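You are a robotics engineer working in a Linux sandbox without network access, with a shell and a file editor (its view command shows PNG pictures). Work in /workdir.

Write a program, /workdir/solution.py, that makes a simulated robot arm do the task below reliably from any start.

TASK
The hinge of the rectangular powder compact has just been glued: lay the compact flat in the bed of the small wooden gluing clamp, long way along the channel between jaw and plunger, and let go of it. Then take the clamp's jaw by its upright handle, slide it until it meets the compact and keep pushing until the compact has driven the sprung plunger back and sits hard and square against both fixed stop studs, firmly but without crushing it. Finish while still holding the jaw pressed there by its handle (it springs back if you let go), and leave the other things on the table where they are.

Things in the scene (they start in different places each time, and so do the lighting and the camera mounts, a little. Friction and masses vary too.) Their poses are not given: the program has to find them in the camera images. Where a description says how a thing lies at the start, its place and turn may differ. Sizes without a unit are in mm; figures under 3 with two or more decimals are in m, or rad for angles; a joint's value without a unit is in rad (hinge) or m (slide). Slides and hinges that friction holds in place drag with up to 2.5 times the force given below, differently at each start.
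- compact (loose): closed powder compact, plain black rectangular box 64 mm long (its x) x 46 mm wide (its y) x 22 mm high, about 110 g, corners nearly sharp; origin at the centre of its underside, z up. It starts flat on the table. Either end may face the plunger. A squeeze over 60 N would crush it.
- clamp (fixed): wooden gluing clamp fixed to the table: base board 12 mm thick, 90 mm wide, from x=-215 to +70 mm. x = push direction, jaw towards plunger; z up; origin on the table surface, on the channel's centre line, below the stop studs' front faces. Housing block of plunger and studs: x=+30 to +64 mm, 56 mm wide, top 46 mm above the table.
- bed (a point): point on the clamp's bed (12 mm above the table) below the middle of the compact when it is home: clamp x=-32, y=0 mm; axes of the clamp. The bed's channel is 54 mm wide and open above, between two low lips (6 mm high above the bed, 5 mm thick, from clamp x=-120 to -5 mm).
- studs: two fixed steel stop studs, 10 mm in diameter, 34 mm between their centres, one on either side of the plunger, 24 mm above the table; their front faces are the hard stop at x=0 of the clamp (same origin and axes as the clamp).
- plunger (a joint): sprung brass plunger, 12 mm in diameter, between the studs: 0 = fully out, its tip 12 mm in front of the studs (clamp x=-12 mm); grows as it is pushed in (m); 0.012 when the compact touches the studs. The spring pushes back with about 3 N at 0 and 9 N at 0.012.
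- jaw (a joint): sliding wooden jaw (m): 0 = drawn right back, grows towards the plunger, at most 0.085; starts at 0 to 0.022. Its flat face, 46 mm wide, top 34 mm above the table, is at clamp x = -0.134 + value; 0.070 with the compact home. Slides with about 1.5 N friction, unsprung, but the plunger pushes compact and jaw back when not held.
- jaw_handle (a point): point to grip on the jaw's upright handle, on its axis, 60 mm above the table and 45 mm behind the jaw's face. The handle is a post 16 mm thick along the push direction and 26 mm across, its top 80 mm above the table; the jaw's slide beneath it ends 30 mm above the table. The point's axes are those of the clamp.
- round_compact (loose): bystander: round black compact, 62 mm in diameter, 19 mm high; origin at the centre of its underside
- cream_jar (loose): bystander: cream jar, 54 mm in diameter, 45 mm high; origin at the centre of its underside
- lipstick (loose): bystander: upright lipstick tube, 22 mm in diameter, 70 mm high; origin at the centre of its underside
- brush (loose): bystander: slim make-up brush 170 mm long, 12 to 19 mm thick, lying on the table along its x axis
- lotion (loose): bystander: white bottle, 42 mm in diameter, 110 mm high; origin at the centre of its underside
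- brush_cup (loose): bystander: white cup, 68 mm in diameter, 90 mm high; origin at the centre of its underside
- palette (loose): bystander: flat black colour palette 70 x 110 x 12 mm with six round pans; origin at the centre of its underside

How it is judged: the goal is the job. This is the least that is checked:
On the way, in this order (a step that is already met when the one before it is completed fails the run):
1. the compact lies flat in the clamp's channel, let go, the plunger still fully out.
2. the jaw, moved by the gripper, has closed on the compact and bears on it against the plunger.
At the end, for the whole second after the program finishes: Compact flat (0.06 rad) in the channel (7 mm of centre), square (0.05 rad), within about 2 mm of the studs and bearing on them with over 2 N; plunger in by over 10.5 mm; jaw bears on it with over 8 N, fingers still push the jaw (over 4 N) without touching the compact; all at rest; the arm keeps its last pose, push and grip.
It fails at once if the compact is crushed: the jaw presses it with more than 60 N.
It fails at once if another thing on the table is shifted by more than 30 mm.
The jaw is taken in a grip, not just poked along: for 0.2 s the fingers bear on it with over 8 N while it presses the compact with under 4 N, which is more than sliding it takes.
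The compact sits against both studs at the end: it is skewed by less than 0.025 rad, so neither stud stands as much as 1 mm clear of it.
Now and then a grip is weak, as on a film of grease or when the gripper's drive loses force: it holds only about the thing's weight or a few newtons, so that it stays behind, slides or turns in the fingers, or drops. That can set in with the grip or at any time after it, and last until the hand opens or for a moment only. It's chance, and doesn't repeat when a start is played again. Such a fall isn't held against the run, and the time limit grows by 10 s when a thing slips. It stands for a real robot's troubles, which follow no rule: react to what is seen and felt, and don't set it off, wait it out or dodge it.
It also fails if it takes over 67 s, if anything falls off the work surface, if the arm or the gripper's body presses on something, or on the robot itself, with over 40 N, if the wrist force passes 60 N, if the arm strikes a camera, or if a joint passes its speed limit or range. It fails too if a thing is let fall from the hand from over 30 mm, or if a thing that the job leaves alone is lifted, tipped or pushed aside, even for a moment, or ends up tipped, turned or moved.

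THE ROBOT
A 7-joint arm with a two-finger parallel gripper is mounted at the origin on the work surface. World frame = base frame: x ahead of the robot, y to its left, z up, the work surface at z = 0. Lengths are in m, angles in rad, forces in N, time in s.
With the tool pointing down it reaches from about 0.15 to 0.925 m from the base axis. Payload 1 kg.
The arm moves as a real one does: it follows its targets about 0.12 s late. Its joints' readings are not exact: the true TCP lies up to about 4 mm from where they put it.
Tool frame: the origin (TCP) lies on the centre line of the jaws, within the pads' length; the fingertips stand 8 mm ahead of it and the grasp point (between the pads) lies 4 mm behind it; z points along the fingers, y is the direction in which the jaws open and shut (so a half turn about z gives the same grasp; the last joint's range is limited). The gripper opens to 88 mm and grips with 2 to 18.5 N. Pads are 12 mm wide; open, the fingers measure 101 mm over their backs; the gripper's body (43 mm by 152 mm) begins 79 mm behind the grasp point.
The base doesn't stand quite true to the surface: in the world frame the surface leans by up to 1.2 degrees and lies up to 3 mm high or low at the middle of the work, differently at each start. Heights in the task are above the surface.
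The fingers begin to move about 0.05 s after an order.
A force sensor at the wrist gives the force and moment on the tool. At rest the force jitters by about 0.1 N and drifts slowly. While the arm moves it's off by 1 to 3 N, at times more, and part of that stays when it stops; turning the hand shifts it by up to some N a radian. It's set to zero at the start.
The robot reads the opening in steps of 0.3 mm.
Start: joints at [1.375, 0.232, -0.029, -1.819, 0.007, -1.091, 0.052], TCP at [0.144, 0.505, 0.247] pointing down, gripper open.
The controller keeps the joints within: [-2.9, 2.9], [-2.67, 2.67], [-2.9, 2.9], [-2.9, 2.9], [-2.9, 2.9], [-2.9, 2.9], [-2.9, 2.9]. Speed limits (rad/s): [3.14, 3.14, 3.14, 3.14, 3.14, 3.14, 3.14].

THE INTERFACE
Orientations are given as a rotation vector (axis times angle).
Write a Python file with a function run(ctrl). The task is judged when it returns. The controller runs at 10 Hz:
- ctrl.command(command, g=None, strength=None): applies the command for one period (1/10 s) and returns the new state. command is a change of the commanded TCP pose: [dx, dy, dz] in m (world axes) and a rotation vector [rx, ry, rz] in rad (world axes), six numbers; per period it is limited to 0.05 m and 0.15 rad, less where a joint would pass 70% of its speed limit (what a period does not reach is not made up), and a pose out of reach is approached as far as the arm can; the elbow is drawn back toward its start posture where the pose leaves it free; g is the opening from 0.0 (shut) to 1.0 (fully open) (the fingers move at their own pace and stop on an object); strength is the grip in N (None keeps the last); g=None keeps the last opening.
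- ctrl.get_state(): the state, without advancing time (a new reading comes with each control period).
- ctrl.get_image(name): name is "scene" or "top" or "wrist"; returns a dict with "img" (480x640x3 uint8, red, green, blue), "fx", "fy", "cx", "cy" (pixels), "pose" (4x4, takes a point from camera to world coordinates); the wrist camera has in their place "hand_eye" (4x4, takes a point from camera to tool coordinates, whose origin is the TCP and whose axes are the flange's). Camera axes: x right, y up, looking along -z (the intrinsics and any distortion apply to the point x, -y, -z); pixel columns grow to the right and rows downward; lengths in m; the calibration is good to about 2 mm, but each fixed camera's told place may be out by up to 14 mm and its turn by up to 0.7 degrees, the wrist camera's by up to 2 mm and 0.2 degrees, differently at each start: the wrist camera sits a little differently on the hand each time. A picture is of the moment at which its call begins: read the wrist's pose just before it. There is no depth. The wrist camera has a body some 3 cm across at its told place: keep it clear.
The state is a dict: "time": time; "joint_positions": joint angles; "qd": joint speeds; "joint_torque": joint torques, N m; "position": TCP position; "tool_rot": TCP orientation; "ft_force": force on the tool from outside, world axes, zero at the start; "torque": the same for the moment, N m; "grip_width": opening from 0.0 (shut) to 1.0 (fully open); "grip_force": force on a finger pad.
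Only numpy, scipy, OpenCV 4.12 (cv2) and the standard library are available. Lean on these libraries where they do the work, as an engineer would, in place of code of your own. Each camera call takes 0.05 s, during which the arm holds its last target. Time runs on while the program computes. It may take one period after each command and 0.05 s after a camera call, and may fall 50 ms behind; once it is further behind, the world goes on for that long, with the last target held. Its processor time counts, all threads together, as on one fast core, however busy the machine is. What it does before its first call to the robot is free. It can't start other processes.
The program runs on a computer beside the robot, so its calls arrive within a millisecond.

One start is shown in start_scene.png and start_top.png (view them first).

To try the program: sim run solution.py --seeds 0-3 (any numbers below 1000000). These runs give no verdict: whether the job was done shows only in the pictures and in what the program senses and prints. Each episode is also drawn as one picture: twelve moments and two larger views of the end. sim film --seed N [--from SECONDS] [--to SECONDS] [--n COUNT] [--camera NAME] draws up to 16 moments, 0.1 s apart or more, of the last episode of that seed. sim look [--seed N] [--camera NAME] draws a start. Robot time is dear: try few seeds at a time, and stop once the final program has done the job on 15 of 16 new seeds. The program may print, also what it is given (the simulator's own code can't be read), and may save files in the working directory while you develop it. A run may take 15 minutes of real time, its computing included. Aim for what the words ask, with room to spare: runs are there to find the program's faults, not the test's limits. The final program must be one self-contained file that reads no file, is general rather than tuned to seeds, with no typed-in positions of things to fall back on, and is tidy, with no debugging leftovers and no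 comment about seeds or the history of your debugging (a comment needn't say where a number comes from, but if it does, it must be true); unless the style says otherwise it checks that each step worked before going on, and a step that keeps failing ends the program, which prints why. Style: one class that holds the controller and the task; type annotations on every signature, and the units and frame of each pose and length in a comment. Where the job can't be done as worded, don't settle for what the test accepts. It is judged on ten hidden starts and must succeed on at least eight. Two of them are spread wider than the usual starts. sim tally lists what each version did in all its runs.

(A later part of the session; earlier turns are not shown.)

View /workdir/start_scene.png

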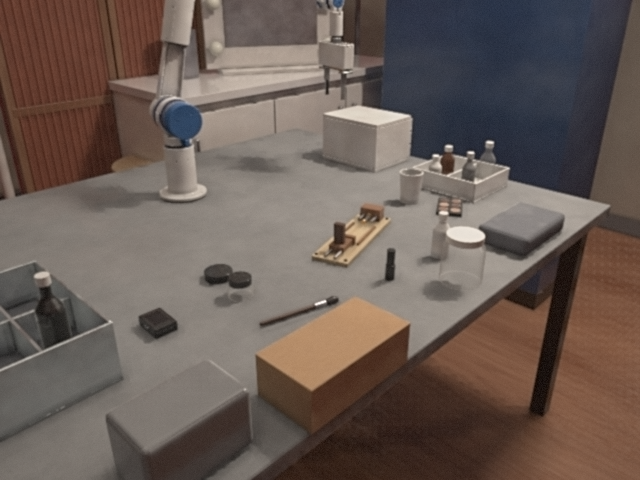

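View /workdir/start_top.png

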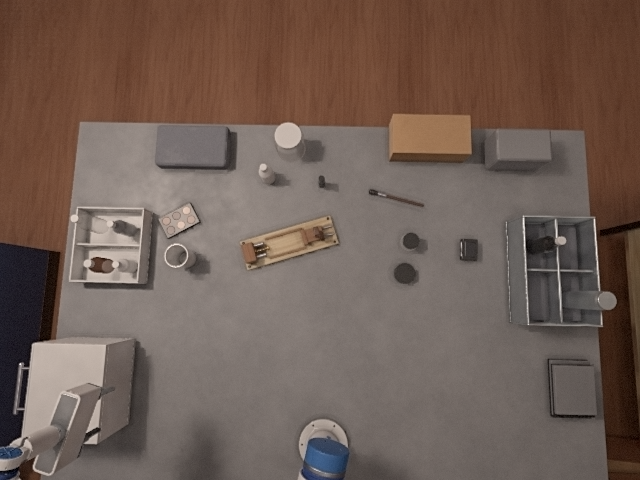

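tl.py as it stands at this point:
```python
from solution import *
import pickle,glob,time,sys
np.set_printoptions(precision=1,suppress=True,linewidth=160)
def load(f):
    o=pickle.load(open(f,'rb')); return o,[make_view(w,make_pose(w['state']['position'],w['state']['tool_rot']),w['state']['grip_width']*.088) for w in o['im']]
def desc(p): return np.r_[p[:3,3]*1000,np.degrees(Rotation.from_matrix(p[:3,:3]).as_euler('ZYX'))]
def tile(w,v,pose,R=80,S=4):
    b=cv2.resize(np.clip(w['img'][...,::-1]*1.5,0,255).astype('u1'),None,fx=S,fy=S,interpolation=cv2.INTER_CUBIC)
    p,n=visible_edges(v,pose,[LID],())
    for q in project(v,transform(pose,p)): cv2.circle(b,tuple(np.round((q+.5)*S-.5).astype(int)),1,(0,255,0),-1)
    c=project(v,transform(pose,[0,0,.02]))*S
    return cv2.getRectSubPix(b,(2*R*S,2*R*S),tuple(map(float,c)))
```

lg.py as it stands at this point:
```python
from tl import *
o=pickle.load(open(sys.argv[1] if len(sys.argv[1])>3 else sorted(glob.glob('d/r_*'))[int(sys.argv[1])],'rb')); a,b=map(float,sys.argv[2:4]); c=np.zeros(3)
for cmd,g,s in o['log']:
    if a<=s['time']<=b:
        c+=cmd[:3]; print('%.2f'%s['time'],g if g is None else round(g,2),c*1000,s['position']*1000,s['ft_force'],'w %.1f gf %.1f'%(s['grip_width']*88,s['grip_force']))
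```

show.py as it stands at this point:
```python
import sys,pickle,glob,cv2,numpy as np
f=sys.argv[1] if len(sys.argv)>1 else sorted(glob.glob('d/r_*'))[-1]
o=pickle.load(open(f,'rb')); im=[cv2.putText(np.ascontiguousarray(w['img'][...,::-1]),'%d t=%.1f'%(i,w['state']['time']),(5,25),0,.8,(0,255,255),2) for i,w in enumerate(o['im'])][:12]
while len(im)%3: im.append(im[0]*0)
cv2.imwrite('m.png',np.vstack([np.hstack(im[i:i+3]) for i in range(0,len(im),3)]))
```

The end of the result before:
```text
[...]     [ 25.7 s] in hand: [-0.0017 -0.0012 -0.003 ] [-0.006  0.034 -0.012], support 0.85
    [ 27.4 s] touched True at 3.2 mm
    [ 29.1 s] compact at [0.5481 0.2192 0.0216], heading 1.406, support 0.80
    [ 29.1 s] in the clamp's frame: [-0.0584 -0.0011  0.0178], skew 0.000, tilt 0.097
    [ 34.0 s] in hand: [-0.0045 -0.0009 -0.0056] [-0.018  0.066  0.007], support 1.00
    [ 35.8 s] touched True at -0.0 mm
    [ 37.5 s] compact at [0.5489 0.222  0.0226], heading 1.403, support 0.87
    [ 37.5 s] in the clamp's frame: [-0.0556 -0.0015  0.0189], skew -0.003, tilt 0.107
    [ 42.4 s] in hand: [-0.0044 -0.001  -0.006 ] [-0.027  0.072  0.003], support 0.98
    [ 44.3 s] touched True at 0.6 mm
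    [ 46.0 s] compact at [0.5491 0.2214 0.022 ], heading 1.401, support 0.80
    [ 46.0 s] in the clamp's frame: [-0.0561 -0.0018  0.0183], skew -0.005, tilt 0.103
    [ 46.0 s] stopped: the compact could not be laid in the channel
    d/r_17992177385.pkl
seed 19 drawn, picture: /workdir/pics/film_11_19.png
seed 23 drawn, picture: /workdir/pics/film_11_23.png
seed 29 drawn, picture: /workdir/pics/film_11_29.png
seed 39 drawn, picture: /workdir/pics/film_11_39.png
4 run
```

```bash
cd /workdir; cat > t4.py <<'E'
from tl import *
T=[]
for f,i,c in (('d/r_17992177371.pkl',-1,[.526,.056,.016]),('d/r_17992177385.pkl',-1,[.549,.221,.017]),('d/r_17992177371.pkl',-2,None)):
    o,V=load(f)
    if c is None: c=o['im'][i]['state']['position']-[0,0,.017]
    g,s=spot_compacts(V[i],np.array(c),.025,.001,1)[0]
    for t in (.05,.003):
      p,su=fit_compact(V[i],g,t); print(desc(g),round(s,2),desc(p),round(su,2)); T.append(tile(o['im'][i],V[i],p,80))
    c=project(V[i],transform(p,[0,0,.02]))
    T.append(cv2.cvtColor(cv2.resize(np.clip(cv2.getRectSubPix(V[i]['warm'],(160,160),tuple(map(float,c)))*250+30,0,255).astype('u1'),None,fx=4,fy=4),cv2.COLOR_GRAY2BGR))
cv2.imwrite('m.png',np.vstack([np.hstack(T[i:i+3]) for i in (0,3,6)]))
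E
python3 t4.py; python3 lg.py d/r_17992177278.pkl 9.7 12;python3 lg.py d/r_17992177385.pkl 10.6 13; python3 lg.py d/r_17992177240.pkl 20.5 26; python3 show.py d/r_17992177371.pkl; cp m.png m1.png; python3 t4.py >/dev/null
```

View /workdir/m.png

View /workdir/m1.png

```text
[526.7  51.6  16.   72.    0.    0. ] 0.19 [526.2  56.5  22.3  72.   -6.5   0.2] 0.88
[526.7  51.6  16.   72.    0.    0. ] 0.19 [525.4  53.4  24.   72.2  -0.    0. ] 0.72
[548.4 218.1  17.   78.    0.    0. ] 0.19 [549.1 221.6  22.5  80.4  -7.1  -0.4] 0.8
[548.4 218.1  17.   78.    0.    0. ] 0.19 [549.1 215.6  11.8  79.5  -0.   -0. ] 0.69
[527.7  54.2  50.9  72.    0.    0. ] 0.26 [525.   52.   47.9  71.2   2.8  -0.8] 0.86
[527.7  54.2  50.9  72.    0.    0. ] 0.26 [526.9  55.5  52.4  70.6   0.   -0. ] 0.77
9.74 None [ 0.  0. -1.] [ 443.8 -437.4   17.5] [-0.   0.1  0. ] w 57.9 gf 0.0
9.84 None [ 0.   0.  -1.1] [ 443.7 -437.4   15.8] [-0.1  0.1 -0. ] w 57.9 gf 0.0
9.94 0.0 [ 0.   0.  -1.1] [ 443.8 -437.5   15.6] [ 0.1 -0.  -0.1] w 53.9 gf 0.0
10.04 None [ 0.   0.  -1.1] [ 443.9 -437.5   15.6] [0.  0.2 0.4] w 45.6 gf 18.5
10.14 None [ 0.   0.  -1.1] [ 443.9 -437.5   15.6] [-0.2  0.4  1.3] w 45.6 gf 18.5
10.24 None [ 0.   0.  -1.1] [ 443.9 -437.6   15.6] [-0.1  0.2  0.6] w 45.9 gf 7.7
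10.34 None [ 0.   0.  -1.1] [ 443.9 -437.6   15.5] [0.  0.1 0.8] w 45.9 gf 7.1
10.44 0.66 [ 0.   0.  -1.1] [ 443.9 -437.5   15.4] [ 0.1 -0.1 -0. ] w 49.9 gf 0.0
10.54 None [ 0.   0.  -1.1] [ 443.7 -437.4   15.2] [-0.1  0.2 -0.1] w 56.9 gf 0.0
10.64 None [ 0.   0.  -1.1] [ 443.8 -437.4   15.2] [ 0.1  0.2 -0.2] w 57.9 gf 0.0
10.74 None [ 0.   0.  -1.1] [ 443.8 -437.4   15.2] [ 0.1  0.2 -0.1] w 57.9 gf 0.0
10.84 0.0 [ 0.   0.  -1.1] [ 443.8 -437.5   15.2] [0.1 0.1 0. ] w 53.9 gf 0.0
10.94 None [ 0.   0.  -1.1] [ 443.8 -437.5   15.2] [0.  0.2 0.1] w 45.6 gf 18.5
11.04 None [ 0.   0.  -1.1] [ 443.8 -437.5   15.2] [-0.1  0.3  0.2] w 45.6 gf 18.5
11.14 None [ 0.   0.  -1.1] [ 443.8 -437.5   15.2] [-0.1  0.3  0.5] w 45.6 gf 18.5
11.24 None [ 0.   0.  -1.1] [ 443.8 -437.5   15.2] [-0.2  0.3  1.1] w 45.6 gf 18.5
11.34 None [0. 0. 3.] [ 443.7 -437.3   15.4] [ 0.2  0.3 -1.4] w 45.6 gf 18.5
11.44 None [-0.   0.  13.9] [ 442.9 -436.4   18.8] [ 0.  -0.2 -1.6] w 45.6 gf 18.5
11.54 None [-0.   0.  29.3] [ 442.1 -435.9   28.4] [ 0.2  0.4 -1.4] w 45.6 gf 18.5
11.64 None [ 0.  0. 47.] [ 442.9 -436.7   43.7] [ 0.3  0.1 -1.5] w 45.6 gf 18.5
11.74 None [ 0.   0.  64.7] [ 443.6 -437.4   61.5] [-0.   0.7 -1.7] w 45.6 gf 18.5
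11.84 None [ 0.   0.  80.1] [ 443.8 -437.7   79.1] [ 0.3 -0.7 -1.6] w 45.6 gf 18.5
11.94 None [ 0.  0. 91.] [ 443.8 -437.9   94.6] [-0.5 -0.1 -0.9] w 45.6 gf 18.5
10.67 None [ 0.   0.  -0.1] [ 667.7 -264.4   15.8] [ 0.1 -0.1  0.1] w 57.9 gf 0.0
10.77 0.0 [ 0.   0.  -0.1] [ 667.8 -264.5   15.3] [ 0.1 -0.2  0.2] w 53.9 gf 0.0
10.87 None [ 0.   0.  -0.1] [ 667.7 -264.5   15.1] [-0.7  0.3  3.1] w 45.9 gf 18.5
10.97 None [ 0.   0.  -0.1] [ 667.9 -264.6   15.1] [-0.6  0.2  2.8] w 45.9 gf 18.5
11.07 None [ 0.   0.  -0.1] [ 668.  -264.6   14.9] [ 0.3 -0.3  1. ] w 45.9 gf 9.5
11.17 None [ 0.   0.  -0.1] [ 668.  -264.5   14.8] [ 0.3 -0.5  0.4] w 45.9 gf 8.9
11.27 0.66 [ 0.   0.  -0.1] [ 667.6 -264.3   14.8] [-0.  -0.1  0.1] w 49.9 gf 0.0
11.37 None [ 0.   0.  -0.1] [ 667.5 -264.3   14.8] [ 0.2 -0.2 -0.1] w 56.9 gf 0.0
11.47 None [ 0.   0.  -0.1] [ 667.6 -264.3   15.1] [ 0.2 -0.5  0.1] w 57.9 gf 0.0
11.57 None [ 0.   0.  -0.1] [ 667.7 -264.4   15.3] [ 0.1 -0.3 -0.1] w 57.9 gf 0.0
11.67 0.0 [ 0.   0.  -0.1] [ 667.7 -264.4   15.4] [-0.1 -0.3  0.3] w 53.9 gf 0.0
11.77 None [ 0.   0.  -0.1] [ 667.8 -264.4   15.5] [ 0.1 -0.3 -0.2] w 45.6 gf 18.5
11.87 None [ 0.   0.  -0.1] [ 667.8 -264.4   15.5] [ 0.  -0.4  0.1] w 45.6 gf 18.5
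11.97 None [ 0.   0.  -0.1] [ 667.8 -264.5   15.5] [-0.1 -0.4 -0.1] w 45.6 gf 18.5
12.07 None [ 0.   0.  -0.1] [ 667.8 -264.4   15.5] [ 0.1 -0.3 -0.1] w 45.6 gf 18.5
12.17 None [0.  0.  4.2] [ 667.8 -264.3   15.7] [ 0.3 -0.4 -1.6] w 45.6 gf 18.5
12.27 None [ 0.   0.  15.5] [ 666.9 -263.9   19.2] [-0.1 -0.4 -2.2] w 45.6 gf 18.5
12.37 None [ 0.   0.  31.6] [ 665.9 -263.6   28.9] [-0.7  0.  -1.4] w 45.6 gf 18.5
12.47 None [ 0.  0. 50.] [ 666.8 -264.    44.8] [-0.6 -0.2 -2. ] w 45.6 gf 18.5
12.57 None [ 0.   0.  68.4] [ 667.7 -264.4   63.5] [-0.4 -1.5 -1.8] w 45.6 gf 18.5
12.67 None [ 0.   0.  84.4] [ 668.1 -264.6   81.9] [-0.6  0.1 -1. ] w 45.6 gf 18.5
12.77 None [ 0.   0.  95.7] [ 668.3 -264.6   98. ] [-0.4 -0.3 -1.9] w 45.6 gf 18.5
12.87 None [  0.    0.  100.1] [ 668.4 -264.7  109.5] [ 0.4 -0.4 -0.7] w 45.6 gf 18.5
12.97 None [ -1.    1.2 100.1] [ 668.2 -264.5  114.7] [ 0.1 -0.4 -1.3] w 45.6 gf 18.5
20.52 None [ 0.  0. -5.] [462.7 -48.6  64.9] [-0.3 -1.7  0.2] w 49.9 gf 0.0
20.62 None [ 0.  0. -7.] [462.6 -48.6  60.3] [ 0.3 -1.2 -0.2] w 49.9 gf 0.0
20.72 None [ 0.   0.  -7.1] [462.5 -48.6  57.8] [-0.2 -1.6 -0.2] w 49.9 gf 0.0
20.82 None [ 0.   0.  -7.1] [462.6 -48.6  57.2] [-0.1 -1.2 -0.1] w 49.9 gf 0.0
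20.92 None [ 0.   0.  -7.1] [462.7 -48.6  56.9] [-0.1 -1.6 -0. ] w 49.9 gf 0.0
21.02 None [ 0.   0.  -7.1] [462.5 -48.6  56.6] [-0.1 -1.4 -0.1] w 49.9 gf 0.0
21.12 0.0 [ 0.   0.  -7.1] [462.5 -48.6  56.5] [-0.2 -1.5  0.2] w 45.9 gf 0.0
21.22 None [ 0.   0.  -7.1] [462.5 -48.6  56.7] [-0.1 -1.5  0.1] w 29.9 gf 0.0
21.32 None [ 0.   0.  -7.1] [462.4 -49.4  56.8] [ 0.3 -2.1 -1. ] w 16.0 gf 18.5
21.42 None [ 0.   0.  -7.1] [462.4 -49.4  56.9] [ 0.6 -3.4 -2.6] w 16.0 gf 18.5
21.52 None [ 0.   0.  -7.1] [462.4 -49.4  56.9] [ 0.4 -3.9 -3.3] w 16.0 gf 18.5
21.62 None [ 0.   0.  -7.1] [462.4 -49.4  56.9] [ 0.8 -4.3 -4.1] w 16.0 gf 18.5
21.72 None [ 0.   0.  -7.1] [462.4 -49.4  56.9] [ 1.2 -4.8 -5. ] w 16.0 gf 18.5
21.82 None [ 0.   0.  -7.1] [462.4 -49.4  56.9] [ 1.2 -5.3 -5.9] w 16.0 gf 18.5
21.92 None [ 0.6  2.9 -7.5] [462.5 -49.   56.9] [ 1.  -5.5 -5.4] w 16.0 gf 18.5
22.02 None [ 1.2  5.9 -7.8] [462.8 -47.4  56.8] [-0.4 -5.2 -2.7] w 16.0 gf 18.5
22.12 None [ 1.8  8.8 -8. ] [463.3 -44.4  56.7] [-0.1 -5.1 -0.4] w 16.0 gf 18.5
22.22 None [ 2.4 11.7 -8. ] [464.  -41.1  56.7] [ 0.  -5.5  0.8] w 16.0 gf 18.5
22.32 None [ 3.  14.7 -8. ] [464.6 -37.8  56.6] [ 0.2 -5.   0.5] w 16.0 gf 18.5
22.42 None [ 3.6 17.6 -8.1] [465.2 -34.5  56.6] [ 0.  -5.1 -0.4] w 16.0 gf 18.5
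22.52 None [ 4.2 20.6 -8.1] [465.8 -31.4  56.5] [ 0.1 -5.4 -2.7] w 16.0 gf 18.5
22.62 None [ 4.8 23.5 -8.3] [466.3 -28.4  56.4] [-0.3 -5.  -1.7] w 16.0 gf 18.5
22.72 None [ 5.4 26.4 -8.3] [466.9 -25.4  56.4] [-1.3 -4.7  0.4] w 16.0 gf 18.5
22.82 None [ 6.  29.4 -8.4] [467.4 -22.5  56.3] [-2.5 -4.9  1.9] w 16.0 gf 18.5
22.92 None [ 6.5 32.3 -8.4] [468.  -19.5  56.2] [-2.4 -4.8  3.1] w 16.0 gf 18.5
23.02 None [ 7.1 35.3 -8.3] [468.5 -16.6  56.2] [-3.4 -4.4  4. ] w 16.0 gf 18.5
23.12 None [ 7.6 38.2 -8.1] [469.1 -13.6  56.1] [-3.9 -4.3  4.3] w 16.0 gf 18.5
23.22 None [ 8.1 41.2 -7.9] [469.6 -10.6  56. ] [-3.1 -4.4  2.9] w 16.0 gf 18.5
23.32 None [ 8.6 44.2 -7.9] [470.1  -7.8  56. ] [-3.4 -4.9  1.8] w 16.0 gf 18.5
23.42 None [ 9.1 47.1 -7.9] [470.7  -4.9  56. ] [-3.4 -4.9  1.1] w 16.0 gf 18.5
23.52 None [ 9.6 50.1 -7.9] [471.2  -1.9  55.9] [-2.8 -5.3 -0.3] w 16.0 gf 18.5
23.62 None [10.2 53.  -8. ] [471.8   1.1  55.9] [-2.6 -4.9 -1.4] w 16.0 gf 18.5
23.72 None [10.7 56.  -8. ] [472.3   3.9  55.8] [-2.3 -7.1 -2.7] w 16.0 gf 18.5
23.82 None [11.3 58.9 -8.1] [472.5   5.1  55.8] [-2.5 -8.6 -2. ] w 16.0 gf 18.5
23.92 None [11.9 61.9 -8.2] [472.8   6.8  55.8] [-3.3 -9.4 -1. ] w 16.0 gf 18.5
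24.02 None [12.5 64.7 -8.3] [473.1   8.5  55.7] [ -3.5 -10.9  -1. ] w 16.0 gf 18.5
24.12 None [13.  67.3 -8.3] [473.5  10.6  55.7] [ -3.4 -11.9  -1.1] w 16.0 gf 18.5
24.22 None [13.5 69.7 -8.3] [473.8  12.4  55.6] [ -3.7 -12.7  -0.7] w 16.0 gf 18.6
24.32 None [13.9 71.9 -8.4] [474.1  14.   55.6] [ -3.7 -13.1  -0.5] w 16.0 gf 18.6
24.42 None [14.4 74.1 -8.4] [474.4  15.5  55.6] [ -3.7 -14.5  -0.2] w 16.0 gf 18.6
24.52 None [14.7 75.9 -8.4] [474.5  15.8  55.6] [ -4.2 -18.7   0.3] w 16.0 gf 18.6
24.62 None [14.9 77.  -8.4] [474.5  15.8  55.5] [ -4.6 -20.9   0.9] w 16.0 gf 18.6
24.72 None [15.1 77.6 -8.4] [474.5  15.8  55.5] [ -4.7 -21.9   0.9] w 16.0 gf 18.6
24.82 None [15.1 78.  -8.4] [474.5  15.8  55.5] [ -4.8 -22.    1. ] w 16.0 gf 18.6
24.92 None [15.2 78.4 -8.4] [474.5  15.8  55.5] [ -4.9 -21.8   1. ] w 16.0 gf 18.6
25.02 None [15.3 78.8 -8.4] [474.5  15.8  55.5] [ -4.9 -21.8   1. ] w 16.0 gf 18.6
25.12 None [15.4 79.2 -8.5] [474.5  15.8  55.5] [ -4.9 -22.    0.8] w 16.0 gf 18.6
25.22 None [15.5 79.6 -8.5] [474.5  15.8  55.5] [ -4.7 -22.    0.6] w 16.0 gf 18.6
25.32 None [15.5 80.  -8.5] [474.5  15.8  55.5] [ -4.8 -22.2   0.7] w 16.0 gf 18.6
25.42 None [15.6 80.3 -8.5] [474.5  15.8  55.5] [ -4.8 -22.5   0.5] w 16.0 gf 18.6
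25.57 None [15.6 80.3 -8.5] [474.5  15.8  55.5] [ -4.9 -23.    0.8] w 16.0 gf 18.6
```

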